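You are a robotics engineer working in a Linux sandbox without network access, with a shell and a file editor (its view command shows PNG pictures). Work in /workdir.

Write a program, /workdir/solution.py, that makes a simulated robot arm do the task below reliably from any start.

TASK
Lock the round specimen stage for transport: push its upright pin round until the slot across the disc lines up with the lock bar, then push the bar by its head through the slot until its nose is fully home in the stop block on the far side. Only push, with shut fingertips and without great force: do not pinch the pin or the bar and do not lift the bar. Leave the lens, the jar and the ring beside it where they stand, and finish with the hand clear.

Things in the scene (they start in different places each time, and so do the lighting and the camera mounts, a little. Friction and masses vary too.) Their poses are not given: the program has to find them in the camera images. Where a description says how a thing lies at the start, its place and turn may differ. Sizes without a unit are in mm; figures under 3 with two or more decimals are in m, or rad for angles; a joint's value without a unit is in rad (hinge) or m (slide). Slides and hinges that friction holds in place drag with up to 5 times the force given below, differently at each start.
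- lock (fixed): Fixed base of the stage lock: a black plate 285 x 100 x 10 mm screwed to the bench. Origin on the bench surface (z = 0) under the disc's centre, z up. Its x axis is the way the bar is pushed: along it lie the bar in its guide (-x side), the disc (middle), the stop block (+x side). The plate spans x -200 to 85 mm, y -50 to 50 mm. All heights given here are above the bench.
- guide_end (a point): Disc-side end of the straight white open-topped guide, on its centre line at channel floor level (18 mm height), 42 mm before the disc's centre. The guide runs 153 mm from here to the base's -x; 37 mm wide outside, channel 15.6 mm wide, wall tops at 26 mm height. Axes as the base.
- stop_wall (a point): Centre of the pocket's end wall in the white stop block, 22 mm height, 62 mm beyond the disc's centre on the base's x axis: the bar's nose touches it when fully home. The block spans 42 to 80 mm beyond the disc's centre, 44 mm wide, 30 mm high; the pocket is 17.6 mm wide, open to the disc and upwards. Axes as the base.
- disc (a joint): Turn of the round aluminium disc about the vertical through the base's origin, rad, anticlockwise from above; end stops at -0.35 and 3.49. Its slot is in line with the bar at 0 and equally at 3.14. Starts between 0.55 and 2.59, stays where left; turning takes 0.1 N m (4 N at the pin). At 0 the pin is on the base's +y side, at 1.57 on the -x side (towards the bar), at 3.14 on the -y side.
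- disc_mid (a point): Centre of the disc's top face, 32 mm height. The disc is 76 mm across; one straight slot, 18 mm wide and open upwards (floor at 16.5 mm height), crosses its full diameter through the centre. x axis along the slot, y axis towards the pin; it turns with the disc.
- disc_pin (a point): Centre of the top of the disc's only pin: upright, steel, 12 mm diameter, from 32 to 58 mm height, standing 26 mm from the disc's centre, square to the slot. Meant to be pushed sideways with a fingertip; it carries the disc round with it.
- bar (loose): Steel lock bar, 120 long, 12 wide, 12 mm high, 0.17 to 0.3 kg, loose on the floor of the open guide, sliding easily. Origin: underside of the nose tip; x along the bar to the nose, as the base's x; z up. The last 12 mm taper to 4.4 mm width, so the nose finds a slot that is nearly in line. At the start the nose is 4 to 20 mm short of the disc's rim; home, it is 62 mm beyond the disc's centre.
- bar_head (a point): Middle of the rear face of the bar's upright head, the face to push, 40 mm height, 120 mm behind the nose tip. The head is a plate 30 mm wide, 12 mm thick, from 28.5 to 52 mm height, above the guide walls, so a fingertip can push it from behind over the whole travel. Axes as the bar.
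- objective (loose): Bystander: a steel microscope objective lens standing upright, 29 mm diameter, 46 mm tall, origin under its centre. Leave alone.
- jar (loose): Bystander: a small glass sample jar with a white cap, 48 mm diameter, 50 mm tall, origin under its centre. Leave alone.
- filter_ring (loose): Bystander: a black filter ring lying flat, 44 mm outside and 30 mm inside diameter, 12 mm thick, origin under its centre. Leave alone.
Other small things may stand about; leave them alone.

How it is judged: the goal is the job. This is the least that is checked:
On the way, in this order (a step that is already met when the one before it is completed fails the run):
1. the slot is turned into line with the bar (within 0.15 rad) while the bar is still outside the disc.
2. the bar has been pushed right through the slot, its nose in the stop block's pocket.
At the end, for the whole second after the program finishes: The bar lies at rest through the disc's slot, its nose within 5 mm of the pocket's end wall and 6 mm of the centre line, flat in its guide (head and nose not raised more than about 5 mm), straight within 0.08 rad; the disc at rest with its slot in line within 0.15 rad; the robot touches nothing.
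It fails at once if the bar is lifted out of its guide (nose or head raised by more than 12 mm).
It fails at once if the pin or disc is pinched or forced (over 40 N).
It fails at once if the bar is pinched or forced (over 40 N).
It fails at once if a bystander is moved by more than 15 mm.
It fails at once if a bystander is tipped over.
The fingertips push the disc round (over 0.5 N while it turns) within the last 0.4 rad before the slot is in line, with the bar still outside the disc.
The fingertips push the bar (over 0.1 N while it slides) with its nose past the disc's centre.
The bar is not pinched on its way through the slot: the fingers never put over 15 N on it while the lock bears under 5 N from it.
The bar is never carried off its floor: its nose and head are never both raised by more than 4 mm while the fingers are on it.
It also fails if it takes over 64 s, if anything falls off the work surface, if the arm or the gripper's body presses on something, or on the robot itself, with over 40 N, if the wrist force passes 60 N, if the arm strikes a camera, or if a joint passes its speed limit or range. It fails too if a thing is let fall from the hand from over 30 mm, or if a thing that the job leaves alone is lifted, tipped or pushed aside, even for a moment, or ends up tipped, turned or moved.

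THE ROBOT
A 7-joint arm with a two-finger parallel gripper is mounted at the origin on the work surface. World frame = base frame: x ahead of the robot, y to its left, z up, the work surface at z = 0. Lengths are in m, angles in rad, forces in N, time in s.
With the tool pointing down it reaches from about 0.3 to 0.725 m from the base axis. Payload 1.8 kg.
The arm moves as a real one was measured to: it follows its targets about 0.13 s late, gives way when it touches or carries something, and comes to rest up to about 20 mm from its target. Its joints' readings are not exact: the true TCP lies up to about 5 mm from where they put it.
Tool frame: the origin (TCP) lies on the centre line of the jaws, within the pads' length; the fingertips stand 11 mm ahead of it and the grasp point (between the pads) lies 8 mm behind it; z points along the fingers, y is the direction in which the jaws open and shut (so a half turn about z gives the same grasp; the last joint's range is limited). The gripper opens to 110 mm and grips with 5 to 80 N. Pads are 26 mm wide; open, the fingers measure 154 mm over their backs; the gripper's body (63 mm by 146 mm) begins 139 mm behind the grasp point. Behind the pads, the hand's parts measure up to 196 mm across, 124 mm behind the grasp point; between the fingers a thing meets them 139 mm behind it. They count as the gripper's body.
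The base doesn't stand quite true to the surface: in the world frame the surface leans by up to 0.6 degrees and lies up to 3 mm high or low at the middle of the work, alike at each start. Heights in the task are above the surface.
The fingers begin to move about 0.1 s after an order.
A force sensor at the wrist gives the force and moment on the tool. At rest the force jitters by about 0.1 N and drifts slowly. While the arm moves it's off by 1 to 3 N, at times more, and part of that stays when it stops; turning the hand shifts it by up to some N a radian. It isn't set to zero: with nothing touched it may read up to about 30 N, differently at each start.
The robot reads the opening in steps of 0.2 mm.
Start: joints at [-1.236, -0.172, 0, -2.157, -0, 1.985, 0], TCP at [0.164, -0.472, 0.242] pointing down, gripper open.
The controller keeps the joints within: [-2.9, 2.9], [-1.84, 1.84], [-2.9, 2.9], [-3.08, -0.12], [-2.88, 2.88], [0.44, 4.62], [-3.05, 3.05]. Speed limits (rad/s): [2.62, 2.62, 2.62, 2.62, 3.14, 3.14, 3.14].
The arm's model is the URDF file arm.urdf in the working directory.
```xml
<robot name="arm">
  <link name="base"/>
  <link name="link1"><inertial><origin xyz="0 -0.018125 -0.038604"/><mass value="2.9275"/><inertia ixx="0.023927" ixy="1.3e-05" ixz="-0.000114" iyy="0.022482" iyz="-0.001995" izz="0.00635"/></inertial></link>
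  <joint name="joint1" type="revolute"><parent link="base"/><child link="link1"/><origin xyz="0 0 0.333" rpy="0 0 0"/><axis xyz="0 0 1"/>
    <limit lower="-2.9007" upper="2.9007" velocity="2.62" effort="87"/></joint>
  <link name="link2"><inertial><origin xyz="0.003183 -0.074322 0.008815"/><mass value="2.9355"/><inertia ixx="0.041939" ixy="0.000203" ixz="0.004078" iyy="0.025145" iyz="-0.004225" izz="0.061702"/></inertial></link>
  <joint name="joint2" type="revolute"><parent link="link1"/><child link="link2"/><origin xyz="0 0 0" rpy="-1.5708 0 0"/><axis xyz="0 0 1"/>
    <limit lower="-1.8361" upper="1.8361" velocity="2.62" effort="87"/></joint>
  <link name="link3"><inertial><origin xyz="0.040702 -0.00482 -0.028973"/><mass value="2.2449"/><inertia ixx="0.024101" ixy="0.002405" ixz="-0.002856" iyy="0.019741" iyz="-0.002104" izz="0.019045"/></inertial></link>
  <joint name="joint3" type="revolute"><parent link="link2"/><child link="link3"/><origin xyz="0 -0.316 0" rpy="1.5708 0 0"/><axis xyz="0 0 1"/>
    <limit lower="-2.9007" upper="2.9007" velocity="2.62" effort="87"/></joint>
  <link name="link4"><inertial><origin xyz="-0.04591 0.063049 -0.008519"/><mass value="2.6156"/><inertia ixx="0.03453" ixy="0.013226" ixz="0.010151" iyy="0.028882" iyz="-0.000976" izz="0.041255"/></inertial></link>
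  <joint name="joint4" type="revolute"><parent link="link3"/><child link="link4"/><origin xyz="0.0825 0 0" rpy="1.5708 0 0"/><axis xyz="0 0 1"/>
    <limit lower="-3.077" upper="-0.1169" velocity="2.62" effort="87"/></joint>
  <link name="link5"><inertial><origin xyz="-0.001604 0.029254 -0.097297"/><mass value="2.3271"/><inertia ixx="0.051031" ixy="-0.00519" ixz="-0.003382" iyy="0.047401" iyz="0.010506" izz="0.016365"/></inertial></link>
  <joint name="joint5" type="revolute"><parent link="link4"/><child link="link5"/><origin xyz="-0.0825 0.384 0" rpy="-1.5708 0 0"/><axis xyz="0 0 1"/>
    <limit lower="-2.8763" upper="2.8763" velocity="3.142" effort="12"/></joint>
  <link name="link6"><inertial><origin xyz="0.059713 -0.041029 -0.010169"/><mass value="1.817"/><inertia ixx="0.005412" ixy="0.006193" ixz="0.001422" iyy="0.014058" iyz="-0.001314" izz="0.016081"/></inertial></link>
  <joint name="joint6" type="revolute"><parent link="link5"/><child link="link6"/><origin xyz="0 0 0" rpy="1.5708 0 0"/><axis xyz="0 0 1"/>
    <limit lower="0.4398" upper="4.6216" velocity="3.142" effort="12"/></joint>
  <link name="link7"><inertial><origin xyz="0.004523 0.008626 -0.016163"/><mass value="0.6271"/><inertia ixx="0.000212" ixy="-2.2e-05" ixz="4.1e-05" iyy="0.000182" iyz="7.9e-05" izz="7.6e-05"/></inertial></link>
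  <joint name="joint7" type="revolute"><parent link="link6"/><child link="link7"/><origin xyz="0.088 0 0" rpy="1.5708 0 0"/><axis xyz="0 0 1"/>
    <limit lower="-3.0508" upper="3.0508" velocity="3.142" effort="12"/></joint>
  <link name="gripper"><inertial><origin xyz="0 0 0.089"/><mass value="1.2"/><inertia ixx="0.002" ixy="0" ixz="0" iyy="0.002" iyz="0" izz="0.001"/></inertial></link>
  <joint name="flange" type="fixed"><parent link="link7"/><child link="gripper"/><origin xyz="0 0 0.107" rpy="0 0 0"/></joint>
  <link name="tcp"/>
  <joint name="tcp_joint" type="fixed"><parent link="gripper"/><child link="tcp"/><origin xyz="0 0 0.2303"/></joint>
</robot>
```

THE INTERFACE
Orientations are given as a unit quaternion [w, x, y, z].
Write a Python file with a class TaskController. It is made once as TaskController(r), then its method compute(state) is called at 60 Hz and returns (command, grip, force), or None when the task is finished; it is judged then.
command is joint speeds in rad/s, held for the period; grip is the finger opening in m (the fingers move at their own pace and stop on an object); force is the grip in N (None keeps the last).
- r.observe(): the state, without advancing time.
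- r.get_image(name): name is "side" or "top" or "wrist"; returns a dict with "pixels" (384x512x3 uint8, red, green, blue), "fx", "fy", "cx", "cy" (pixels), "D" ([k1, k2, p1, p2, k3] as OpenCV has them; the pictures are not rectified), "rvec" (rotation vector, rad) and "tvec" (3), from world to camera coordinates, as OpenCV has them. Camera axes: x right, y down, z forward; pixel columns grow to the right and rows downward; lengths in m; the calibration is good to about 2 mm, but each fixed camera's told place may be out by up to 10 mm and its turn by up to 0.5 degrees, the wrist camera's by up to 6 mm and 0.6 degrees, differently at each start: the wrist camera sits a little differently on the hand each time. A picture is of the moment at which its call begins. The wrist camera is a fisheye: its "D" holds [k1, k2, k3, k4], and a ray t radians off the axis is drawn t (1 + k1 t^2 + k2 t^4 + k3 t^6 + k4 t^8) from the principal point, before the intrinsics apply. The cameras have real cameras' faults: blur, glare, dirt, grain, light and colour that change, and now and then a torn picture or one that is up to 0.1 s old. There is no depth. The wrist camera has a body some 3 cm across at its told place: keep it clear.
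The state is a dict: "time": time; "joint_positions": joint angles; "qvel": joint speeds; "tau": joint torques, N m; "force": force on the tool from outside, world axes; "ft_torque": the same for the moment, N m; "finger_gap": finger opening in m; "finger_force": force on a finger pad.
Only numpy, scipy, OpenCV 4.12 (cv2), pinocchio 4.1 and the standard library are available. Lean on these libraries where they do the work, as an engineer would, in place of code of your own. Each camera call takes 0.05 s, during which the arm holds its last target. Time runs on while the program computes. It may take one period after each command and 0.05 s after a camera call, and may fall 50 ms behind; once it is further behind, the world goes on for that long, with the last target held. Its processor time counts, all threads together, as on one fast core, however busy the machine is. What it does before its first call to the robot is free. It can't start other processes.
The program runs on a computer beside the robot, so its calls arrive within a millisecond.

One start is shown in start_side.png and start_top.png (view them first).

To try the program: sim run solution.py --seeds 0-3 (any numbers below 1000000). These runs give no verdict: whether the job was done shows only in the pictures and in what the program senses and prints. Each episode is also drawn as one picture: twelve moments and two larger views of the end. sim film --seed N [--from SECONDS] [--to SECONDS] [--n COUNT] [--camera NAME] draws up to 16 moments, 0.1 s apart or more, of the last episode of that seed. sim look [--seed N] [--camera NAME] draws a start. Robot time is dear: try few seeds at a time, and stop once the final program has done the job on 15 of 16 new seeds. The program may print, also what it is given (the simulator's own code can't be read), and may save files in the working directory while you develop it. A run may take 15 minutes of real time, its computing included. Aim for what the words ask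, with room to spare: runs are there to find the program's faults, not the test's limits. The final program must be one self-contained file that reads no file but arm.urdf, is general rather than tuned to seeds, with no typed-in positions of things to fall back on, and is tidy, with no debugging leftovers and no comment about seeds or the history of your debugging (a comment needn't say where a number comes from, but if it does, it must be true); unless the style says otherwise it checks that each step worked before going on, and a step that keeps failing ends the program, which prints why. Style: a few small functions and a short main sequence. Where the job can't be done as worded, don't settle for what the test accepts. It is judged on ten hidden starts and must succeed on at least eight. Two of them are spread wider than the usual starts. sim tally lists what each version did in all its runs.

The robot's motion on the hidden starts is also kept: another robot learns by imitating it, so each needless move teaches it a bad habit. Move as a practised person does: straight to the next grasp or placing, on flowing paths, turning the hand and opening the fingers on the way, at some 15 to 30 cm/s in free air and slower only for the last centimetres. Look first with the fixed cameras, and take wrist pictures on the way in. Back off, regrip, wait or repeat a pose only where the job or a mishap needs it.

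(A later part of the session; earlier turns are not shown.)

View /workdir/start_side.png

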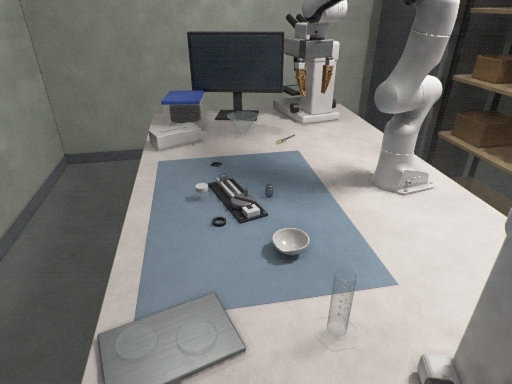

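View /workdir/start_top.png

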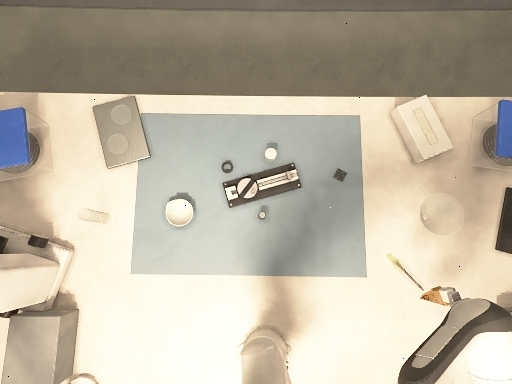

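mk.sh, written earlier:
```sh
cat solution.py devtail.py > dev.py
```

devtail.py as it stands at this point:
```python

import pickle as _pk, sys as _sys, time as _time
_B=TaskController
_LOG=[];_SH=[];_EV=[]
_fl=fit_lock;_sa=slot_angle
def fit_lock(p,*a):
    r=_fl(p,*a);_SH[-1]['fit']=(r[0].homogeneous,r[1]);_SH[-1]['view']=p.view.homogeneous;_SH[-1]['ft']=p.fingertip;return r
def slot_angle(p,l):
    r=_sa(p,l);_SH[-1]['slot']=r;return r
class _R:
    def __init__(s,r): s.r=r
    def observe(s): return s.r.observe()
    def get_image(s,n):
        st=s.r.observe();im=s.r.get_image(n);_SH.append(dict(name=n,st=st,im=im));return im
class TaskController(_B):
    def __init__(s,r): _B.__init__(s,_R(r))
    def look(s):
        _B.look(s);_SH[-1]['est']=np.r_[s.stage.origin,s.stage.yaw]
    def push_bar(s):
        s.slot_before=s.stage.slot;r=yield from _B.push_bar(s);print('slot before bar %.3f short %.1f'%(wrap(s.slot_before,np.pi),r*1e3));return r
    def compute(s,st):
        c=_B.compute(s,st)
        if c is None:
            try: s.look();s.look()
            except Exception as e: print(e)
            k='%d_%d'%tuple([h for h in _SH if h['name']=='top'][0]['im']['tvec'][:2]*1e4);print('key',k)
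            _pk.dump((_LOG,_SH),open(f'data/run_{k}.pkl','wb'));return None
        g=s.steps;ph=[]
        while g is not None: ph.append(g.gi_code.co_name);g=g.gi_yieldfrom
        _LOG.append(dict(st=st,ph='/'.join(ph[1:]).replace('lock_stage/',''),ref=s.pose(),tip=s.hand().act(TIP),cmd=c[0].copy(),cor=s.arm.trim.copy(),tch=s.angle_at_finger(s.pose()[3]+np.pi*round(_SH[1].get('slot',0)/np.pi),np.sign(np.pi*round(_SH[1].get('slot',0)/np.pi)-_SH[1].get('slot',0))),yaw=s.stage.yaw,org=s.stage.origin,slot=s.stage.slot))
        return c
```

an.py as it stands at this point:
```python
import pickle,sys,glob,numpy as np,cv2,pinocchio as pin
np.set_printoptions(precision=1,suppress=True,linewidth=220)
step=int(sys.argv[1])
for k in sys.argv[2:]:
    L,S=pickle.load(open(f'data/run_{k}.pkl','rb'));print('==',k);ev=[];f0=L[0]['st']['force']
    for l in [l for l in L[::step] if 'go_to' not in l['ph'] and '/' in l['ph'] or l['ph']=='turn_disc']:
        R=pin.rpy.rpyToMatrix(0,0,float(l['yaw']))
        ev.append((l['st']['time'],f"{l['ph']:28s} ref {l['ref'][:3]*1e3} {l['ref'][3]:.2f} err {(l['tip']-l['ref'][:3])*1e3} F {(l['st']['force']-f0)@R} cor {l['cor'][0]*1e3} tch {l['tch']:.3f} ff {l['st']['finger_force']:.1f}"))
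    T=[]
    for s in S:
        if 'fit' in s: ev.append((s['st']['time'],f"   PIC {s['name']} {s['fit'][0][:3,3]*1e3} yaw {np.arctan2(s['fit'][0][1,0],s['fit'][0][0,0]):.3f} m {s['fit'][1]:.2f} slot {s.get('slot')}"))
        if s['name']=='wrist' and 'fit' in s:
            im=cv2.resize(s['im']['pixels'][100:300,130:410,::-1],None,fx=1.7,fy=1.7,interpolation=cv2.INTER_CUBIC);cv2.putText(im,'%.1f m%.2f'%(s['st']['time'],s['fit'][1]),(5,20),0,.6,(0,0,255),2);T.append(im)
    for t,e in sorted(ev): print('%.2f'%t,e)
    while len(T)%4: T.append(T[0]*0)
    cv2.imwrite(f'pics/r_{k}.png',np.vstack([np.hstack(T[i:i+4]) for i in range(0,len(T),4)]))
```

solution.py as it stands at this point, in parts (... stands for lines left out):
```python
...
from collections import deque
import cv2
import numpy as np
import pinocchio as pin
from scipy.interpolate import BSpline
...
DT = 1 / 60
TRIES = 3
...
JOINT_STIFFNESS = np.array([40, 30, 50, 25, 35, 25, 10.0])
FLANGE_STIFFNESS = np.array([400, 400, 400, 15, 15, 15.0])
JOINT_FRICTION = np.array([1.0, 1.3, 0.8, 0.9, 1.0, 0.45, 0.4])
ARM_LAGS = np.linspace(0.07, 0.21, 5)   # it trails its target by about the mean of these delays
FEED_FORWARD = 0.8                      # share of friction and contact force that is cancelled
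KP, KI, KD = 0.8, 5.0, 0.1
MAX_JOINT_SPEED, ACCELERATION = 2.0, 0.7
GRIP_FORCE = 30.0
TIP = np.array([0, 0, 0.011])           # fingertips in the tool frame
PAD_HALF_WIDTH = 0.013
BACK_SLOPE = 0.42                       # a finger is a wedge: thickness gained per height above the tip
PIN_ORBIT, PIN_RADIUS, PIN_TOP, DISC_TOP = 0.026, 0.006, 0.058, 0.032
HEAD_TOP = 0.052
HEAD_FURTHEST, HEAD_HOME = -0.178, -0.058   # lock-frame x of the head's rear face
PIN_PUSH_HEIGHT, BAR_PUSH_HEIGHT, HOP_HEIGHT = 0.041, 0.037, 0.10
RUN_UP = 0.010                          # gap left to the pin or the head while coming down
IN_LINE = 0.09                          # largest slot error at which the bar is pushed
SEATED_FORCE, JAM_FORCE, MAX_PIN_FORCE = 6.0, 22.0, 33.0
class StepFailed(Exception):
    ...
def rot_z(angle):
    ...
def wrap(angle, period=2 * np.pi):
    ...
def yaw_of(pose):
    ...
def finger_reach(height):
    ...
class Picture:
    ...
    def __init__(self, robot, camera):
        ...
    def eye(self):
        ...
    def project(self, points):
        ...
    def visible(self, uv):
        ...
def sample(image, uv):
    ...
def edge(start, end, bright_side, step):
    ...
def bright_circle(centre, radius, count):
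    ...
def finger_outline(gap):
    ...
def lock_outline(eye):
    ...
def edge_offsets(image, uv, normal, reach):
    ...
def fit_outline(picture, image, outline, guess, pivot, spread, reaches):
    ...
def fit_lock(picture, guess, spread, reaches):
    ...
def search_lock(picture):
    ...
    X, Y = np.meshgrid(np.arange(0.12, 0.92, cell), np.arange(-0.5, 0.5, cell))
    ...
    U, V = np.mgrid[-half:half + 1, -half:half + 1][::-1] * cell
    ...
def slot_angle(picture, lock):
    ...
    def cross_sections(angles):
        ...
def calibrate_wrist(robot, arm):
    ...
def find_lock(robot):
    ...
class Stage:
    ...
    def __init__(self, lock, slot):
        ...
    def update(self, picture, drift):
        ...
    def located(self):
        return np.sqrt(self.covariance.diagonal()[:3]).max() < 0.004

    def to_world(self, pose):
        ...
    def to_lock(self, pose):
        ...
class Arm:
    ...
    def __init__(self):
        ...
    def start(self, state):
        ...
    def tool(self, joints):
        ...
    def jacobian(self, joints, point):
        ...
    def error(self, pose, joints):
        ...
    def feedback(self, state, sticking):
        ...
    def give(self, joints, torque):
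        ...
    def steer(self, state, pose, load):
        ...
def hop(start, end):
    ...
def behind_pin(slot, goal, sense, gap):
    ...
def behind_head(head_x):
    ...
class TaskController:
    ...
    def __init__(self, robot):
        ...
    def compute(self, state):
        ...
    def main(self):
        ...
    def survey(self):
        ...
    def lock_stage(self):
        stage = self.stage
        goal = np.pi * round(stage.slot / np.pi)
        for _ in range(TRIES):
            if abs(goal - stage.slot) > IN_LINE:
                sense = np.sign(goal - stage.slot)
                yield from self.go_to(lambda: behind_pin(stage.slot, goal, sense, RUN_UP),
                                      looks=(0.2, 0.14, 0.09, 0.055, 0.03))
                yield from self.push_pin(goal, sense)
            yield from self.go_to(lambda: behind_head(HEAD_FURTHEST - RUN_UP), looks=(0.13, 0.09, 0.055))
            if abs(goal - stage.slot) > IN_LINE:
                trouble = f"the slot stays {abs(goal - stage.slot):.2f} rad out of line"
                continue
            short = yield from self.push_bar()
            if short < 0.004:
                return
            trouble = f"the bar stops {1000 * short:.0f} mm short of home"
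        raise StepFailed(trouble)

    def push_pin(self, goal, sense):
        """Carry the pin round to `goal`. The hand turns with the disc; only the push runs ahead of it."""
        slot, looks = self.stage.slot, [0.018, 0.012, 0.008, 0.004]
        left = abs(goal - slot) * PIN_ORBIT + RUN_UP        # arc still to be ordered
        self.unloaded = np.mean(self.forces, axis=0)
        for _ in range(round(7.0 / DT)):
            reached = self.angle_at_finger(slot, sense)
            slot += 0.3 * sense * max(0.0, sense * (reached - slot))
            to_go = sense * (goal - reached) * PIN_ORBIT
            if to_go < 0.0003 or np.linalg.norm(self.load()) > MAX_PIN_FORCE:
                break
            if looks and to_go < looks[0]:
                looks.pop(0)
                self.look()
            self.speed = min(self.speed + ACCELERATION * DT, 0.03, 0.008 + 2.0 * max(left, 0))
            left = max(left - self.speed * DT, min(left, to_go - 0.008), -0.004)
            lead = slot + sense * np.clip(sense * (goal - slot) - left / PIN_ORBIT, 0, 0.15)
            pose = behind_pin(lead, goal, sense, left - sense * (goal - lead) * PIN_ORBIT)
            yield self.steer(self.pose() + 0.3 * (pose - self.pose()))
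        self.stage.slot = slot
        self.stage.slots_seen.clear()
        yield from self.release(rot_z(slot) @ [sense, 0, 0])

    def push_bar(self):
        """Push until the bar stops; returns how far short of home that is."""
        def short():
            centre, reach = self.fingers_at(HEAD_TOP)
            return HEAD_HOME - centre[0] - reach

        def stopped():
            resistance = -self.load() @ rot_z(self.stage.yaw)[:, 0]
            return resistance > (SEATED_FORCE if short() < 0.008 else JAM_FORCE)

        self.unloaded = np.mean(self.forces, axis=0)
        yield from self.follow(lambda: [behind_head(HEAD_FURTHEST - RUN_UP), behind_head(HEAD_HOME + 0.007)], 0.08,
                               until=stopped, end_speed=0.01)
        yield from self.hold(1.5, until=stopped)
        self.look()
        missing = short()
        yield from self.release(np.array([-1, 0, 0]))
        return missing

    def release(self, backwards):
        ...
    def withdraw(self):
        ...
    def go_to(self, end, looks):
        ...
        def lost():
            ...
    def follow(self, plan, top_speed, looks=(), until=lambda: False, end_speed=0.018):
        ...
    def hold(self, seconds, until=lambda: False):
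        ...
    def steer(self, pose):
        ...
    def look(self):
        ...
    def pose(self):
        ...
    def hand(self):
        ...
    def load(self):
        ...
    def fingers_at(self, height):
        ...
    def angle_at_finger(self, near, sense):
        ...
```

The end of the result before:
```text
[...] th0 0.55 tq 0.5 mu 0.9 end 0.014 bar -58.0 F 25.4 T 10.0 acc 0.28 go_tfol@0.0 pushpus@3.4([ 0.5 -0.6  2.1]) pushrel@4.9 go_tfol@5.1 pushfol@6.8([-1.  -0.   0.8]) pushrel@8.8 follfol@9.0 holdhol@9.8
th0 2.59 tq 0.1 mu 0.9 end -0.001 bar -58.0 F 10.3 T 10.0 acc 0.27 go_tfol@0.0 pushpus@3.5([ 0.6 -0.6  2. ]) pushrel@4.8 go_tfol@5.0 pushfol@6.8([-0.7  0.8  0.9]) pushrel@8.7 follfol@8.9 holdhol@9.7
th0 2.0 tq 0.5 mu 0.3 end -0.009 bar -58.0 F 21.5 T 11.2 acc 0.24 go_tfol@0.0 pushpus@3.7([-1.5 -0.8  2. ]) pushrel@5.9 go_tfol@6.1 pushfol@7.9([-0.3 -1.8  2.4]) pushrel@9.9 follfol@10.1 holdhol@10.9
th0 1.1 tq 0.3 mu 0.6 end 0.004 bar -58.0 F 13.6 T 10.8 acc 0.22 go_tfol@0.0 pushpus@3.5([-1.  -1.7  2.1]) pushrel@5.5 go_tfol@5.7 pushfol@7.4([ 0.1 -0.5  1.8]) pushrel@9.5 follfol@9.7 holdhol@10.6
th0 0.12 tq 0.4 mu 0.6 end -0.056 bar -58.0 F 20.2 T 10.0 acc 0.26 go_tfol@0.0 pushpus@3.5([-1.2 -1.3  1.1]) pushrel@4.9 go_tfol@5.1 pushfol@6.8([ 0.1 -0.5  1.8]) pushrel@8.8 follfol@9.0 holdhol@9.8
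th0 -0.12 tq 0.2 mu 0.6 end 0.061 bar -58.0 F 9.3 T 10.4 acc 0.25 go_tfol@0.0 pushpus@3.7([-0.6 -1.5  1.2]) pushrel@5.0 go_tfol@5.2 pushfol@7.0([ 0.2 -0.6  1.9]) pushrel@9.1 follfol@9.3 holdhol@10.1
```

```bash
cd /workdir; python3 - <<'E'
s=open('solution.py').read()
s=s.replace("min(left, to_go - 0.008), -0.004)","min(left, max(to_go - 0.008, 0.3 * to_go - 0.002)))")
s=s.replace("looks=(0.2, 0.14, 0.09, 0.055, 0.03)","looks=(0.2, 0.14, 0.095, 0.06, 0.038)").replace(".max() < 0.004",".max() < 0.005")
s=s.replace('''            short = yield from self.push_bar()
            if short < 0.004:
                return
            trouble = f"the bar stops {1000 * short:.0f} mm short of home"
''','''            seated, short = yield from self.push_bar()
            if seated:
                return
            trouble = f"the bar does not seat; the finger ends {1000 * short:.0f} mm short of its home place"
''')
s=s.replace('"""Push until the bar stops; returns how far short of home that is."""','"""Push until the bar stops. Returns whether it stopped at home, and how far short of home."""')
s=s.replace('''        self.look()
        missing = short()
''','''        blocked = stopped()
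        self.look()
        missing = short()
''').replace("        return missing\n","        return blocked and abs(missing) < 0.004, missing\n")
open('solution.py','w').write(s)
s=open('devtail.py').read()
s=s.replace("short %.1f'%(wrap(s.slot_before,np.pi),r*1e3)","seated %s short %.1f'%(wrap(s.slot_before,np.pi),r[0],r[1]*1e3)")
open('devtail.py','w').write(s)
E
cat > sm.py <<'E'
import pickle,sys,numpy as np,cv2
from solution import *
np.set_printoptions(precision=1,suppress=True,linewidth=220)
T=[]
for k in sys.argv[1:]:
    L,S=pickle.load(open(f'data/run_{k}.pkl','rb'));W=[s for s in S if s['name']=='wrist' and 'fit' in s]
    ph=[];[ph.append(l['ph'].split('/')[0]) for l in L if not ph or ph[-1]!=l['ph'].split('/')[0]]
    f0=L[0]['st']['force'];P=[l for l in L if l['ph']=='push_pin'];B=[l for l in L if l['ph'].startswith('push_bar')]
    free=[l for l in L if l['ph'].startswith('go_to')]
    print(k,'th0 %.2f'%[s for s in S if s['name']!='wrist'][-1]['slot'],'fixed pics',len(S)-len(W),'m',np.round([min(s['fit'][1] for s in W),np.median([s['fit'][1] for s in W])],2).tolist(),'/'.join(ph))
    if P and B: print('    pin z %.1f-%.1f  bar z %.1f-%.1f y %.1f'%(min(l['tip'][2] for l in P)*1e3,max(l['tip'][2] for l in P)*1e3,min(l['tip'][2] for l in B)*1e3,max(l['tip'][2] for l in B)*1e3,max(abs(l['tip'][1]) for l in B)*1e3),'barF %.1f'%max(np.linalg.norm(l['st']['force']-B[0]['st']['force']) for l in B),'free ff %.1f'%max(l['st']['finger_force'] for l in free),'end slot',[None if s.get('slot') is None else round(wrap(s['slot'],np.pi),3) for s in W[-2:]])
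    sh=W[-1]
    class R:
        def get_image(s,n): return sh['im']
    Pc=Picture(R(),'wrist');Pc.view=pin.SE3(sh['view']);l=pin.SE3(sh['fit'][0]);X,Y=np.meshgrid(np.arange(-.08,.09,.0004),np.arange(.045,-.045,-.0004))
    im=sample(sh['im']['pixels'],Pc.project(np.dstack([X,Y,X*0+.03])@l.rotation.T+l.translation))[...,::-1].copy()
    for x in (.062,.057): cv2.line(im,(int((x+.08)/.0004),50),(int((x+.08)/.0004),90),(0,0,255))
    cv2.putText(im,k,(5,20),0,.6,(0,0,255),2);T.append(im)
while len(T)%4: T.append(T[0]*0)
cv2.imwrite('pics/ends.png',np.vstack([np.hstack(T[i:i+4]) for i in range(0,len(T),4)]))
E
export OMP_NUM_THREADS=1 OPENBLAS_NUM_THREADS=1; python3 lsim.py KP=.8 | cut -c1-200; sh mk.sh; sim run dev.py --seeds 4-7 | grep -v drawn | tee out.txt; python3 sm.py $(awk '/key/{print $2}' out.txt)
```

View /workdir/pics/ends.png

```text
KP=.8
th0 1.55 tq 0.5 mu 0.4 end 0.004 bar -58.0 F 22.4 T 11.5 acc 0.19 go_tfol@0.0 pushpus@3.5([-1.2 -1.2  2.2]) pushrel@6.3 go_tfol@6.5 pushfol@8.2([-1.1 -1.4  2.1]) pushrel@10.3 follfol@10.5 holdhol@11.3
th0 1.6 tq 0.1 mu 0.4 end 0.008 bar -58.0 F 7.7 T 11.0 acc 0.24 go_tfol@0.0 pushpus@3.5([-1.5 -0.2  2.2]) pushrel@5.8 go_tfol@6.0 pushfol@7.7([-0.9 -1.9  2.6]) pushrel@9.8 follfol@10.0 holdhol@10.8
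th0 0.55 tq 0.5 mu 0.9 end 0.014 bar -58.0 F 25.4 T 10.0 acc 0.29 go_tfol@0.0 pushpus@3.4([ 0.5 -0.6  2.1]) pushrel@4.9 go_tfol@5.1 pushfol@6.8([-1.  -0.   0.8]) pushrel@8.8 follfol@9.0 holdhol@9.8
th0 2.59 tq 0.1 mu 0.9 end 0.002 bar -58.0 F 10.5 T 10.0 acc 0.27 go_tfol@0.0 pushpus@3.5([ 0.6 -0.5  2.1]) pushrel@4.8 go_tfol@5.0 pushfol@6.8([-0.8  0.8  0.9]) pushrel@8.7 follfol@8.9 holdhol@9.8
th0 2.0 tq 0.5 mu 0.3 end -0.009 bar -58.0 F 21.5 T 11.2 acc 0.23 go_tfol@0.0 pushpus@3.7([-1.3 -0.5  2.1]) pushrel@5.9 go_tfol@6.1 pushfol@7.9([-0.3 -1.8  2.4]) pushrel@9.9 follfol@10.1 holdhol@10.9
th0 1.1 tq 0.3 mu 0.6 end 0.007 bar -58.0 F 13.6 T 10.8 acc 0.22 go_tfol@0.0 pushpus@3.5([-1.1 -1.5  2.2]) pushrel@5.5 go_tfol@5.7 pushfol@7.4([ 0.1 -0.5  1.7]) pushrel@9.5 follfol@9.7 holdhol@10.5
th0 0.12 tq 0.4 mu 0.6 end -0.014 bar -58.0 F 20.2 T 10.2 acc 0.25 go_tfol@0.0 pushpus@3.5([-1.3 -1.2  1.3]) pushrel@4.9 go_tfol@5.1 pushfol@6.9([ 0.1 -0.5  1.8]) pushrel@9.0 follfol@9.2 holdhol@10.0
th0 -0.12 tq 0.2 mu 0.6 end 0.033 bar -58.0 F 10.1 T 10.4 acc 0.23 go_tfol@0.0 pushpus@3.7([-0.6 -1.3  1.4]) pushrel@5.0 go_tfol@5.2 pushfol@7.1([ 0.2 -0.6  1.9]) pushrel@9.2 follfol@9.4 holdhol@10.2
seed 4: ran (11.8 s)
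  peaks (forces smoothed over 0.04 s; joint_speed as a share of its limit): {'wrist_N': 12.76, 'joint_speed': 0.45}
  printed:
    slot before bar 0.085 seated True short 3.3
    key 522_5349
seed 5: ran (11.97 s, 0.05 s of it while the program computed)
  peaks (forces smoothed over 0.04 s; joint_speed as a share of its limit): {'wrist_N': 19.07, 'joint_speed': 0.4}
  printed:
    slot before bar 0.005 seated True short 1.6
    key 396_5163
seed 6: ran (12.18 s)
  peaks (forces smoothed over 0.04 s; joint_speed as a share of its limit): {'wrist_N': 11.61, 'joint_speed': 0.47}
  printed:
    slot before bar 0.082 seated True short 2.3
    key 235_5360
seed 7: ran (11.63 s)
  peaks (forces smoothed over 0.04 s; joint_speed as a share of its limit): {'wrist_N': 21.21, 'joint_speed': 0.4}
  printed:
    slot before bar 0.040 seated True short 2.6
    key 466_5267
4 run
522_5349 th0 2.32 fixed pics 2 m [0.8, 0.93] go_to/push_pin/go_to/push_bar/withdraw
    pin z 41.2-43.5  bar z 36.8-38.0 y 1.5 barF 9.1 free ff 0.1 end slot [np.float64(0.07), np.float64(0.07)]
396_5163 th0 0.65 fixed pics 2 m [0.85, 0.9] go_to/push_pin/go_to/push_bar/withdraw
    pin z 39.9-43.6  bar z 36.3-38.6 y 1.6 barF 10.3 free ff 0.6 end slot [np.float64(0.005), np.float64(0.005)]
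235_5360 th0 1.94 fixed pics 2 m [0.8, 0.88] go_to/push_pin/go_to/push_bar/withdraw
    pin z 41.2-43.6  bar z 36.4-38.8 y 1.3 barF 8.3 free ff 0.2 end slot [np.float64(0.055), np.float64(0.055)]
466_5267 th0 2.18 fixed pics 2 m [0.91, 0.95] go_to/push_pin/go_to/push_bar/withdraw
    pin z 41.1-43.0  bar z 35.8-38.6 y 1.3 barF 7.6 free ff 0.7 end slot [np.float64(0.03), np.float64(0.03)]
```

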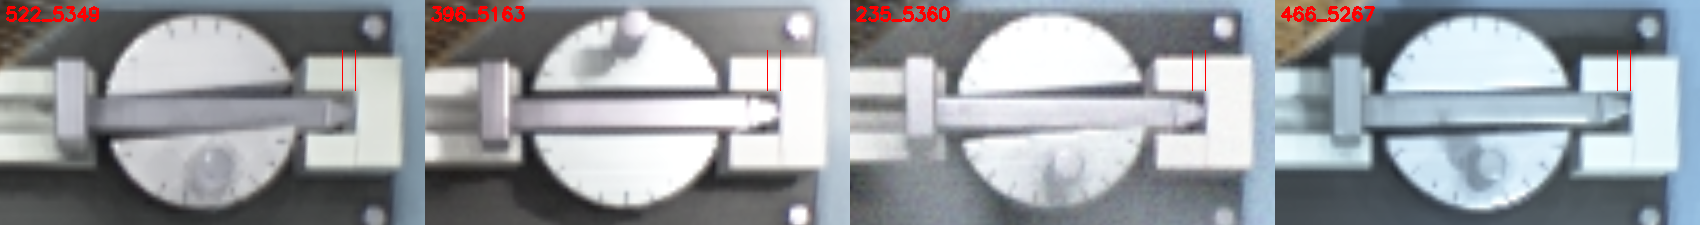

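```bash
cd /workdir; sed -i "s/if 'go_to' not in l\['ph'\] and '\/' in l\['ph'\] or l\['ph'\]=='turn_disc'/if 'push_pin' in l['ph'] or 'push_bar' in l['ph'] and l['tip'][0]>-.07/; s/ slot {s.get('slot')}/ slot {s.get('slot')} est {s.get('est',np.zeros(4))[:3]*1e3}/" an.py; python3 an.py 6 522_5349 235_5360 466_5267 396_5163| cut -c1-170
```

```text
== 522_5349
0.05    PIC top [491.4  78.7  -0.4] yaw 1.147 m 0.98 slot 2.3249999999999997 est [0. 0. 0.]
1.97    PIC wrist [502.3  73.8   6. ] yaw 1.156 m 0.87 slot 2.34 est [504.   76.7   4.1]
2.23    PIC wrist [501.9  75.3  -1.4] yaw 1.154 m 0.80 slot 2.3449999999999998 est [504.5  77.8   1.6]
2.45    PIC wrist [502.1  76.2  -2.1] yaw 1.156 m 0.88 slot None est [501.5  74.6   0.7]
2.63    PIC wrist [502.2  76.7  -2. ] yaw 1.157 m 0.93 slot None est [501.   74.7   0.1]
2.82    PIC wrist [502.8  76.8  -1.9] yaw 1.152 m 0.93 slot None est [502.   76.2  -0.3]
3.55 push_pin                     ref [-34.8  -1.6  41. ] -0.80 err [ 0.3 -0.1  1.8] F [ 0.3 -0.2 -0.1] cor [1.6 0.4 3.2] tch 1.957 ff 0.0
3.65 push_pin                     ref [-32.9  -3.5  41. ] -0.80 err [-1.8  2.3  0.6] F [ 0.5 -0.3 -0.4] cor [1.7 0.1 3.1] tch 1.958 ff 0.0
3.75 push_pin                     ref [-30.8  -5.6  41. ] -0.80 err [-3.6  4.6  0.2] F [0.1 0.1 0.1] cor [2.  0.6 3. ] tch 1.970 ff 0.0
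3.85 push_pin                     ref [-28.8  -7.8  41. ] -0.79 err [-3.5  4.9  0.8] F [0.1 0.3 0.3] cor [2.4 1.6 2.7] tch 2.072 ff 0.0
3.95 push_pin                     ref [-27.4 -10.7  41. ] -0.71 err [-1.9  4.8  1.2] F [-1.2  1.7  0.8] cor [2.8 2.1 2.1] tch 2.230 ff 1.1
4.05 push_pin                     ref [-25.5 -13.1  41. ] -0.66 err [-3.6  6.   0.4] F [-4.7  6.5  6.1] cor [2.8 2.9 2.1] tch 2.284 ff 5.3
4.15 push_pin                     ref [-24.4 -14.1  41. ] -0.65 err [-4.3  5.9  0.9] F [-8.1  6.7  3.9] cor [2.8 4.7 2.1] tch 2.326 ff 5.3
4.25    PIC wrist [501.9  77.7  -1.6] yaw 1.159 m 0.97 slot None est [501.7  77.1  -1.1]
4.25 push_pin                     ref [-23.1 -16.3  41.5] -0.62 err [-3.   3.   0.9] F [-8.2  7.7  5. ] cor [2.8 6.5 2.1] tch 2.514 ff 6.1
4.40 push_pin                     ref [-21.  -18.6  41.1] -0.46 err [-2.6  2.8  1.3] F [-9.7  5.8  6.1] cor [2.8 7.  2.1] tch 2.647 ff 6.3
4.43    PIC wrist [501.6  77.7  -1.9] yaw 1.159 m 0.94 slot None est [501.7  77.4  -1.4]
4.55 push_pin                     ref [-19.5 -21.1  41.1] -0.31 err [-1.6  1.7  1.5] F [-8.7  5.7  6.5] cor [2.8 6.8 2.1] tch 2.791 ff 6.5
4.60    PIC wrist [501.4  77.5  -1.8] yaw 1.158 m 0.93 slot None est [501.5  77.5  -1.5]
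4.70 push_pin                     ref [-18.  -23.1  41. ] -0.18 err [-0.7  0.8  1.6] F [-8.7  4.1  7. ] cor [2.8 6.4 2.1] tch 2.911 ff 5.8
4.80 push_pin                     ref [-16.6 -24.3  41. ] -0.11 err [-0.4  0.8  1.9] F [-9.8  1.8  5.8] cor [2.8 5.8 2.1] tch 2.979 ff 5.5
4.82    PIC wrist [500.8  76.9  -1.7] yaw 1.194 m 0.86 slot None est [501.2  77.4  -1.5]
4.95 push_pin                     ref [-15.4 -25.1  41. ] -0.06 err [0.6 0.  1.7] F [-9.2  2.4  6.6] cor [2.8 5.  2.1] tch 3.074 ff 5.9
5.05 push_pin                     ref [-14.4 -25.7  41. ] -0.02 err [ 0.4 -0.1  1.7] F [-8.1  1.6  5.9] cor [2.8 4.  2.1] tch 3.106 ff 5.3
5.15 push_pin                     ref [-13.6 -26.1  41. ] 0.01 err [-0.1  0.   1.9] F [-7.6  1.4  5. ] cor [2.8 3.3 2.1] tch 3.116 ff 4.9
5.25 push_pin                     ref [-12.8 -26.5  41. ] 0.04 err [-0.8  0.1  1.7] F [-8.3  0.9  6. ] cor [2.8 3.  2.1] tch 3.123 ff 5.2
5.35 push_pin/release             ref [-14.1 -26.7  41.5] 0.06 err [ 0.9 -0.1  1.4] F [-8.2  0.6  5. ] cor [1.4 1.5 0.7] tch 3.135 ff 4.9
5.45 push_pin/release             ref [-17.6 -26.6  42.4] 0.06 err [ 3.  -0.7  0.4] F [-1.6  0.3  1.4] cor [ 0.2  0.7 -0.3] tch 3.081 ff 1.2
6.07    PIC wrist [500.6  75.7  -2. ] yaw 1.157 m 0.91 slot 0.08499999999999999 est [501.3  77.2  -1.9]
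6.25    PIC wrist [500.5  75.1  -1.4] yaw 1.158 m 0.94 slot 0.085 est [501.6  76.7  -1.6]
6.45    PIC wrist [496.9  69.2  -3. ] yaw 1.155 m 0.96 slot 0.085 est [501.2  76.6  -1.4]
9.08    PIC wrist [500.3  76.8  -1.6] yaw 1.157 m 0.97 slot 0.075 est [500.9  76.7  -1.4]
9.15 push_bar/push_bar/release    ref [-65.1  -0.4  37. ] -0.00 err [-3.3 -0.5 -0. ] F [-2.5 -0.8  1. ] cor [-1.8  3.4  1. ] tch 1.567 ff 1.1
9.25 push_bar/push_bar/release    ref [-70.6  -0.5  36.9] -0.00 err [ 2.5 -0.1 -0.1] F [-4.5 -0.7  2.6] cor [-0.6  2.   0.3] tch 1.568 ff 2.9
10.40    PIC wrist [501.1  75.5  -1.5] yaw 1.156 m 0.97 slot 0.06999999999999999 est [501.   76.   -1.4]
10.45    PIC wrist [501.1  75.5  -1.6] yaw 1.156 m 0.95 slot 0.06999999999999999 est [501.1  75.7  -1.5]
== 235_5360
0.05    PIC top [550.6 111.8  -0.2] yaw 1.451 m 0.96 slot 1.935 est [0. 0. 0.]
2.18    PIC wrist [557.4 113.3  -1. ] yaw 1.449 m 0.94 slot 1.9649999999999999 est [555.5 110.7  -0.4]
2.45    PIC wrist [557.5 113.8  -0.3] yaw 1.448 m 0.96 slot 1.9549999999999998 est [556.9 112.9  -0.4]
2.65    PIC wrist [557.8 114.5  -0.4] yaw 1.449 m 0.93 slot None est [557.2 113.5  -0.3]
2.85    PIC wrist [557.8 115.2  -0.8] yaw 1.447 m 0.88 slot None est [557.3 114.1  -0.4]
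3.03    PIC wrist [557.7 115.4  -0.7] yaw 1.447 m 0.91 slot None est [557.7 115.1  -0.6]
3.75 push_pin                     ref [-32.8  11.5  41. ] -1.18 err [-1.3 -0.6  2. ] F [-0.3  0.1 -0.2] cor [0.8 0.4 3.6] tch 1.563 ff 0.0
3.85 push_pin                     ref [-31.8   9.1  41. ] -1.18 err [-2.4  2.5  0.7] F [ 0.   0.3 -0.5] cor [0.1 0.2 3.5] tch 1.563 ff 0.0
3.95 push_pin                     ref [-30.7   6.3  41. ] -1.18 err [-3.2  5.3  0.2] F [-0.   0.5 -0.4] cor [-0.4  0.9  3.3] tch 1.573 ff 0.0
4.05 push_pin                     ref [-29.7   3.6  41. ] -1.18 err [-3.   5.6  0.7] F [-0.1  0.4  0.1] cor [-0.8  2.1  3.1] tch 1.672 ff 0.0
4.15 push_pin                     ref [-29.5   0.4  41. ] -1.09 err [-1.8  5.5  0.9] F [-1.4  3.1  2.6] cor [-1.1  2.9  2.6] tch 1.809 ff 2.7
4.25 push_pin                     ref [-28.8  -2.3  41. ] -1.04 err [-2.5  6.6  0.5] F [-2.5  6.3  0.6] cor [-1.2  4.3  2.5] tch 1.874 ff 1.3
4.35 push_pin                     ref [-28.1  -3.7  41. ] -1.03 err [-3.6  6.   1. ] F [-3.8  8.   3.7] cor [-1.2  6.3  2.5] tch 1.926 ff 4.5
4.45 push_pin                     ref [-27.   -5.8  41. ] -1.01 err [-3.9  5.1  0.8] F [-4.9  8.9  5.1] cor [-1.2  8.3  2.5] tch 2.045 ff 5.7
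4.55 push_pin                     ref [-26.1  -8.8  41. ] -0.90 err [-3.   4.3  0.9] F [-7.2  8.7  4.9] cor [-1.2  9.4  2.5] tch 2.201 ff 5.8
4.65 push_pin                     ref [-25.2 -12.   41. ] -0.76 err [-2.5  3.6  0.9] F [-6.7  8.6  5.5] cor [-1.2  9.7  2.5] tch 2.351 ff 5.7
4.73    PIC wrist [556.5 115.5  -0.9] yaw 1.451 m 0.85 slot None est [557.1 115.2  -0.6]
4.80 push_pin                     ref [-23.9 -15.4  41. ] -0.60 err [-1.   1.2  0.9] F [-7.4  6.4  5.5] cor [-1.2  9.5  2.5] tch 2.581 ff 5.7
4.90    PIC wrist [556.  115.3  -1.2] yaw 1.450 m 0.82 slot None est [556.5 115.2  -0.7]
4.90 push_pin                     ref [-22.4 -19.   41.1] -0.41 err [0.4 0.6 1. ] F [-8.   4.5  3.6] cor [-1.2  8.8  2.5] tch 2.753 ff 5.2
5.05 push_pin                     ref [-20.6 -21.   41. ] -0.29 err [-0.4  1.1  0.8] F [-8.4  3.8  5.2] cor [-1.2  7.8  2.5] tch 2.816 ff 5.0
5.08    PIC wrist [555.6 114.9  -1. ] yaw 1.447 m 0.88 slot None est [556.  115.   -0.8]
5.20 push_pin                     ref [-18.8 -22.7  41. ] -0.21 err [-0.1 -0.2  0.8] F [-7.7  3.1  4.9] cor [-1.2  6.8  2.5] tch 2.924 ff 4.6
5.30 push_pin                     ref [-17.3 -23.8  41. ] -0.14 err [-0.   0.1  0.9] F [-7.7  1.4  3.4] cor [-1.2  5.8  2.5] tch 2.984 ff 4.3
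5.32    PIC wrist [555.  114.4  -0.9] yaw 1.471 m 0.80 slot None est [555.6 114.9  -0.9]
5.45 push_pin                     ref [-16.  -24.8  41. ] -0.09 err [ 0.4 -0.4  0.9] F [-8.5  0.1  4.2] cor [-1.2  4.9  2.5] tch 3.058 ff 4.6
5.55 push_pin                     ref [-14.9 -25.4  41. ] -0.04 err [ 0.4 -0.5  1. ] F [-8.5 -0.1  4. ] cor [-1.2  3.9  2.5] tch 3.099 ff 4.2
5.65 push_pin/release             ref [-15.2 -25.8  41.2] -0.02 err [ 1.7 -0.6  0.9] F [-7.8 -0.5  3.3] cor [-0.9  1.8  1.4] tch 3.137 ff 4.2
5.75 push_pin/release             ref [-17.8 -26.1  41.7] -0.02 err [ 3.5 -0.7  0.2] F [-1.   1.2  0.7] cor [-0.6  0.1  0.1] tch 3.108 ff 0.7
6.38    PIC wrist [553.3 103.4   2.2] yaw 1.446 m 0.90 slot None est [555.7 114.8  -0.9]
6.57    PIC wrist [555.6 112.6  -0.6] yaw 1.447 m 0.88 slot 0.08 est [556.  114.5  -0.8]
6.77    PIC wrist [555.3 112.3  -0.9] yaw 1.448 m 0.88 slot 0.08499999999999999 est [555.9 114.4  -0.7]
9.40 push_bar/push_bar/follow     ref [-62.8   0.   37. ] -0.00 err [-6.  -0.4 -0.6] F [-3.9  0.2  0.4] cor [ 1.1 -1.3  1.9] tch 1.571 ff 1.3
9.47    PIC wrist [555.1 113.9  -0.5] yaw 1.448 m 0.87 slot 0.05499999999999999 est [555.4 114.   -0.6]
9.55 push_bar/push_bar/release    ref [-64.3  -0.5  36.8] -0.00 err [-3.3 -0.2 -0.4] F [-8.6  0.2  1.4] cor [0.5 0.7 1.1] tch 1.569 ff 4.0
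9.65 push_bar/push_bar/release    ref [-70.5  -0.6  36.6] -0.00 err [ 2.2 -0.2 -0.1] F [-3.4  0.3  1. ] cor [0.  1.9 0.4] tch 1.568 ff 1.5
10.78    PIC wrist [556.  112.8  -0.8] yaw 1.448 m 0.91 slot 0.05499999999999999 est [555.7 113.3  -0.7]
10.83    PIC wrist [556.1 112.8  -0.7] yaw 1.448 m 0.91 slot 0.05499999999999999 est [555.9 113.   -0.7]
== 466_5267
0.05    PIC top [449.5  21.3  -0.1] yaw 1.301 m 0.99 slot 2.1750000000000003 est [0. 0. 0.]
1.73    PIC wrist [452.6  20.7  -1.8] yaw 1.299 m 0.92 slot 2.185 est [451.7  19.4  -1.3]
2.00    PIC wrist [453.2  21.8  -1.8] yaw 1.300 m 0.92 slot 2.19 est [452.3  20.4  -1.4]
2.22    PIC wrist [454.   22.4  -1.7] yaw 1.299 m 0.95 slot None est [453.3  21.5  -1.5]
2.40    PIC wrist [454.3  23.1  -1.6] yaw 1.301 m 0.94 slot None est [453.9  22.5  -1.6]
2.58    PIC wrist [454.5  23.4  -1.3] yaw 1.300 m 0.95 slot None est [454.6  23.4  -1.8]
3.35 push_pin                     ref [-34.1   3.2  41. ] -0.95 err [-0.6  0.5  0.9] F [-0.2  0.1 -0.3] cor [1.  0.5 2.7] tch 1.808 ff 0.0
3.45 push_pin                     ref [-32.5   0.9  41. ] -0.95 err [-2.2  3.3  0.2] F [-0.3 -0.1  0.1] cor [1.  0.5 2.7] tch 1.807 ff 0.0
3.55 push_pin                     ref [-30.8  -1.6  41. ] -0.95 err [-3.1  5.2  0.3] F [-0.2  0.6 -0.1] cor [1.2 1.2 2.6] tch 1.844 ff 0.0
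3.65 push_pin                     ref [-29.3  -4.2  41. ] -0.93 err [-2.5  5.2  1. ] F [0.  0.3 0. ] cor [1.5 2.1 2.3] tch 1.965 ff 0.0
3.75 push_pin                     ref [-28.4  -7.4  41. ] -0.83 err [-1.7  5.2  1. ] F [-1.7  2.6  0.4] cor [1.8 2.6 1.7] tch 2.102 ff 0.4
3.85 push_pin                     ref [-26.7  -9.7  41. ] -0.81 err [-3.6  6.   0.6] F [-2.8  4.7  2.1] cor [1.8 3.6 1.7] tch 2.153 ff 2.1
3.95 push_pin                     ref [-26.2 -10.3  41. ] -0.80 err [-4.7  5.8  1. ] F [-9.4 11.3  7.5] cor [1.8 5.9 1.7] tch 2.155 ff 8.0
4.05 push_pin                     ref [-25.3 -11.3  41. ] -0.80 err [-4.5  5.1  1.3] F [-11.7  12.1   6.9] cor [1.8 8.7 1.7] tch 2.226 ff 9.0
4.15 push_pin                     ref [-24.1 -13.2  41. ] -0.74 err [-4.5  4.8  1.2] F [-14.7  13.    8.5] cor [ 1.8 10.9  1.7] tch 2.323 ff 10.1
4.25    PIC wrist [455.1  24.1  -1.2] yaw 1.299 m 0.96 slot None est [455.   23.9  -1.8]
4.25 push_pin                     ref [-22.9 -15.6  41. ] -0.63 err [-2.8  2.3  1.2] F [-16.2  11.4   7.9] cor [ 1.8 12.2  1.7] tch 2.531 ff 10.4
4.40 push_pin                     ref [-21.1 -18.7  41. ] -0.45 err [-2.   2.5  1.1] F [-17.2   9.    8.6] cor [ 1.8 12.2  1.7] tch 2.676 ff 10.5
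4.42    PIC wrist [454.7  23.9  -1.2] yaw 1.301 m 0.98 slot None est [454.8  23.9  -1.5]
4.55    PIC wrist [454.4  23.7  -1.1] yaw 1.300 m 0.91 slot None est [454.6  23.8  -1.4]
4.55 push_pin                     ref [-19.5 -21.7  40.9] -0.27 err [0.6 0.7 0.9] F [-16.2   8.3  10. ] cor [ 1.8 11.6  1.7] tch 2.907 ff 10.5
4.70 push_pin                     ref [-18.  -23.2  41. ] -0.17 err [0.5 0.8 0.6] F [-16.4   5.    9.1] cor [ 1.8 10.5  1.7] tch 2.972 ff 9.6
4.75    PIC wrist [453.8  23.5  -1.2] yaw 1.299 m 0.92 slot None est [454.1  23.6  -1.3]
4.85 push_pin                     ref [-16.6 -24.4  41. ] -0.11 err [0.5 0.  0.5] F [-15.8   4.3   7.9] cor [1.8 9.5 1.7] tch 3.043 ff 9.0
4.95 push_pin                     ref [-15.4 -25.1  41. ] -0.06 err [0.4 0.1 0.6] F [-15.8   2.5   6.7] cor [1.8 8.6 1.7] tch 3.082 ff 8.6
5.05 push_pin                     ref [-14.4 -25.7  41. ] -0.02 err [0.  0.2 0.5] F [-15.9   2.2   7.4] cor [1.8 7.7 1.7] tch 3.109 ff 8.8
5.15 push_pin/release             ref [-14.8 -25.9  41.1] -0.00 err [1.1 0.  0.5] F [-16.2   1.1   6.7] cor [1.1 4.5 1. ] tch 3.135 ff 8.5
5.25 push_pin/release             ref [-17.8 -25.8  41.4] -0.00 err [ 2.6 -0.4  0.1] F [-2.  -1.4  0.7] cor [0.2 1.2 0.1] tch 3.079 ff 0.5
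5.88    PIC wrist [453.3  21.8  -2.1] yaw 1.297 m 0.96 slot 0.05340734641020717 est [454.1  23.6  -1.8]
6.08    PIC wrist [453.   21.1  -2. ] yaw 1.297 m 0.96 slot 0.04 est [454.2  23.3  -1.8]
6.27    PIC wrist [449.9  14.5  -3.4] yaw 1.297 m 0.95 slot 0.04 est [453.9  23.2  -1.7]
8.90 push_bar/push_bar/follow     ref [-62.8  -0.   37. ] 0.00 err [-4.7  0.8  1.5] F [-2.2  0.2  0.3] cor [-0.7  3.4  7.9] tch 1.572 ff 1.5
8.93    PIC wrist [453.3  22.6  -1.3] yaw 1.298 m 0.95 slot 0.01999999999999999 est [453.5  22.7  -1.6]
9.05 push_bar/push_bar/release    ref [-66.5  -0.   37.5] -0.00 err [-0.1  0.3  1. ] F [-4.2 -0.   0.6] cor [-0.1  2.2  2.1] tch 1.569 ff 2.3
9.15 push_bar/push_bar/release    ref [-72.1   0.3  38.3] -0.00 err [4.6 0.3 0.1] F [-0.2 -0.2  0.3] cor [0.2 1.6 0.2] tch 1.568 ff 0.1
10.23    PIC wrist [453.3  21.3  -2. ] yaw 1.299 m 0.97 slot 0.029999999999999985 est [453.4  21.8  -1.8]
10.28    PIC wrist [453.3  21.3  -2. ] yaw 1.299 m 0.96 slot 0.029999999999999985 est [453.4  21.5  -1.8]
== 396_5163
0.05    PIC top [469.8 163.3  -0.3] yaw 1.351 m 0.99 slot 0.65 est [0. 0. 0.]
2.25    PIC wrist [473.9 161.6   0.3] yaw 1.359 m 0.93 slot 0.655 est [474.  160.1   0.4]
2.52    PIC wrist [474.3 162.3   0.9] yaw 1.356 m 0.93 slot 0.65 est [474.1 161.6   0.6]
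2.72    PIC wrist [474.5 163.    1.1] yaw 1.356 m 0.93 slot 0.65 est [474.3 162.4   0.8]
2.92    PIC wrist [476.6 169.2  -2.3] yaw 1.373 m 0.90 slot 0.645 est [474.4 163.2   0.6]
3.10    PIC wrist [474.2 163.8  -0.2] yaw 1.356 m 0.92 slot 0.64 est [474.2 163.4   0.4]
3.80 push_pin                     ref [-34.4   6.7  41. ] 0.65 err [ 0.3 -0.8  2.2] F [-0.9 -0.2 -0. ] cor [ 0.3 -0.8  2.9] tch 1.074 ff 0.0
3.90 push_pin                     ref [-32.4   8.2  41. ] 0.65 err [-1.8 -1.5  0.8] F [-0.9  0.2 -0.2] cor [ 0.1 -0.9  2.8] tch 1.034 ff 0.0
4.00 push_pin                     ref [-30.  10.  41.] 0.65 err [-3.  -2.   0.3] F [-0.6 -0.5  0. ] cor [ 0.1 -1.1  2.6] tch 0.956 ff 0.0
4.10 push_pin                     ref [-27.6  11.8  41. ] 0.65 err [-2.9 -2.1 -0. ] F [-0.7 -0.1  0.3] cor [ 0.2 -1.3  2.5] tch 0.829 ff 0.0
4.20 push_pin                     ref [-25.8  14.3  41. ] 0.57 err [-1.9 -2.9 -0.4] F [-0.6  0.1  0.2] cor [ 0.2 -1.7  2.6] tch 0.695 ff 0.0
4.22    PIC wrist [473.5 164.4  -0.5] yaw 1.357 m 0.91 slot 0.64 est [473.9 164.1  -0.1]
4.35 push_pin                     ref [-23.7  16.6  41.1] 0.50 err [-3.6 -4.4 -0.5] F [-2.8 -2.   1.4] cor [ 0.  -1.5  2.8] tch 0.664 ff 1.2
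4.45 push_pin                     ref [-21.3  18.1  41. ] 0.49 err [-5.5 -5.  -0.6] F [-7.2 -4.7  1.9] cor [ 0.  -0.4  2.8] tch 0.620 ff 4.2
4.55 push_pin                     ref [-20.1  19.   41. ] 0.46 err [-6.2 -5.4 -0.7] F [-12.9  -6.5   2.8] cor [0.  1.8 2.8] tch 0.591 ff 6.5
4.65 push_pin                     ref [-19.1  19.9  41. ] 0.42 err [-5.8 -4.9 -1.1] F [-16.   -6.3   6. ] cor [0.  4.7 2.8] tch 0.510 ff 8.6
4.68    PIC wrist [473.3 165.2  -0.8] yaw 1.358 m 0.85 slot 0.525 est [473.7 164.6  -0.3]
4.80 push_pin                     ref [-17.9  21.7  41. ] 0.29 err [-3.1 -2.9 -0.9] F [-15.2  -4.6   5.7] cor [0.  6.2 2.8] tch 0.314 ff 8.4
4.82    PIC wrist [473.3 165.2  -0.4] yaw 1.356 m 0.87 slot None est [473.5 164.9  -0.4]
4.95 push_pin                     ref [-16.7  23.9  41. ] 0.14 err [-1.7 -2.8 -0.8] F [-14.3  -2.5   6.6] cor [0.  6.5 2.8] tch 0.189 ff 8.0
5.02    PIC wrist [473.4 165.6  -0.7] yaw 1.357 m 0.89 slot None est [473.4 165.3  -0.5]
5.10 push_pin                     ref [-15.7  24.9  41. ] 0.07 err [-1.2 -1.7 -0.6] F [-13.7  -2.3   5.7] cor [0.  6.5 2.8] tch 0.112 ff 7.7
5.20 push_pin                     ref [-14.5  25.6  41. ] 0.03 err [-1.2 -1.6 -0.6] F [-14.6  -0.3   6.6] cor [0.  6.3 2.8] tch 0.063 ff 7.7
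5.30 push_pin                     ref [-13.6  26.1  41. ] -0.01 err [-1.2 -1.6 -0.6] F [-14.4  -0.2   6.2] cor [0.  6.2 2.8] tch 0.026 ff 7.7
5.40 push_pin/release             ref [-15.   25.9  40.9] -0.02 err [ 0.8 -0.9 -0.5] F [-13.8   1.4   6.7] cor [-0.2  3.2  1.6] tch -0.001 ff 7.9
5.50 push_pin/release             ref [-18.6  25.1  40.6] -0.02 err [ 2.7 -0.4 -0.3] F [-1.5  0.1  0.5] cor [-0.4  1.2  0.6] tch 0.064 ff 0.3
6.12    PIC wrist [474.2 164.4   0.4] yaw 1.354 m 0.88 slot 0.0049999999999999975 est [473.9 165.3  -0.3]
6.32    PIC wrist [474.5 163.8   0.4] yaw 1.354 m 0.87 slot 0.010000000000000002 est [474.3 165.   -0. ]
6.50    PIC wrist [474.2 162.9   0.9] yaw 1.355 m 0.90 slot 3.141592653589793 est [474.3 164.8   0.4]
9.15 push_bar/push_bar/follow     ref [-62.4   0.   37. ] 0.00 err [-4.1 -0.5 -0.5] F [-6.5 -0.7  2.3] cor [-1.8  5.7  1.6] tch 1.571 ff 4.0
9.25    PIC wrist [473.6 165.5  -0.5] yaw 1.354 m 0.90 slot 0.004999999999999977 est [473.9 165.3   0.1]
9.25 push_bar/push_bar/release    ref [-62.   -0.5  37.3] 0.00 err [-4.6 -0.  -0.4] F [-7.7 -0.8  1.6] cor [-1.5  5.5  1.3] tch 1.569 ff 3.4
9.40 push_bar/push_bar/release    ref [-67.8  -0.5  37. ] 0.00 err [ 0.7 -0.1 -0.3] F [-5.7  0.   2.9] cor [-0.4  2.9  0.5] tch 1.567 ff 3.1
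10.57    PIC wrist [474.7 164.3  -0.1] yaw 1.355 m 0.86 slot 0.0049999999999999906 est [474.3 164.8   0. ]
10.62    PIC wrist [474.6 164.3  -0.3] yaw 1.356 m 0.85 slot 0.0049999999999999906 est [474.5 164.5  -0.1]
```

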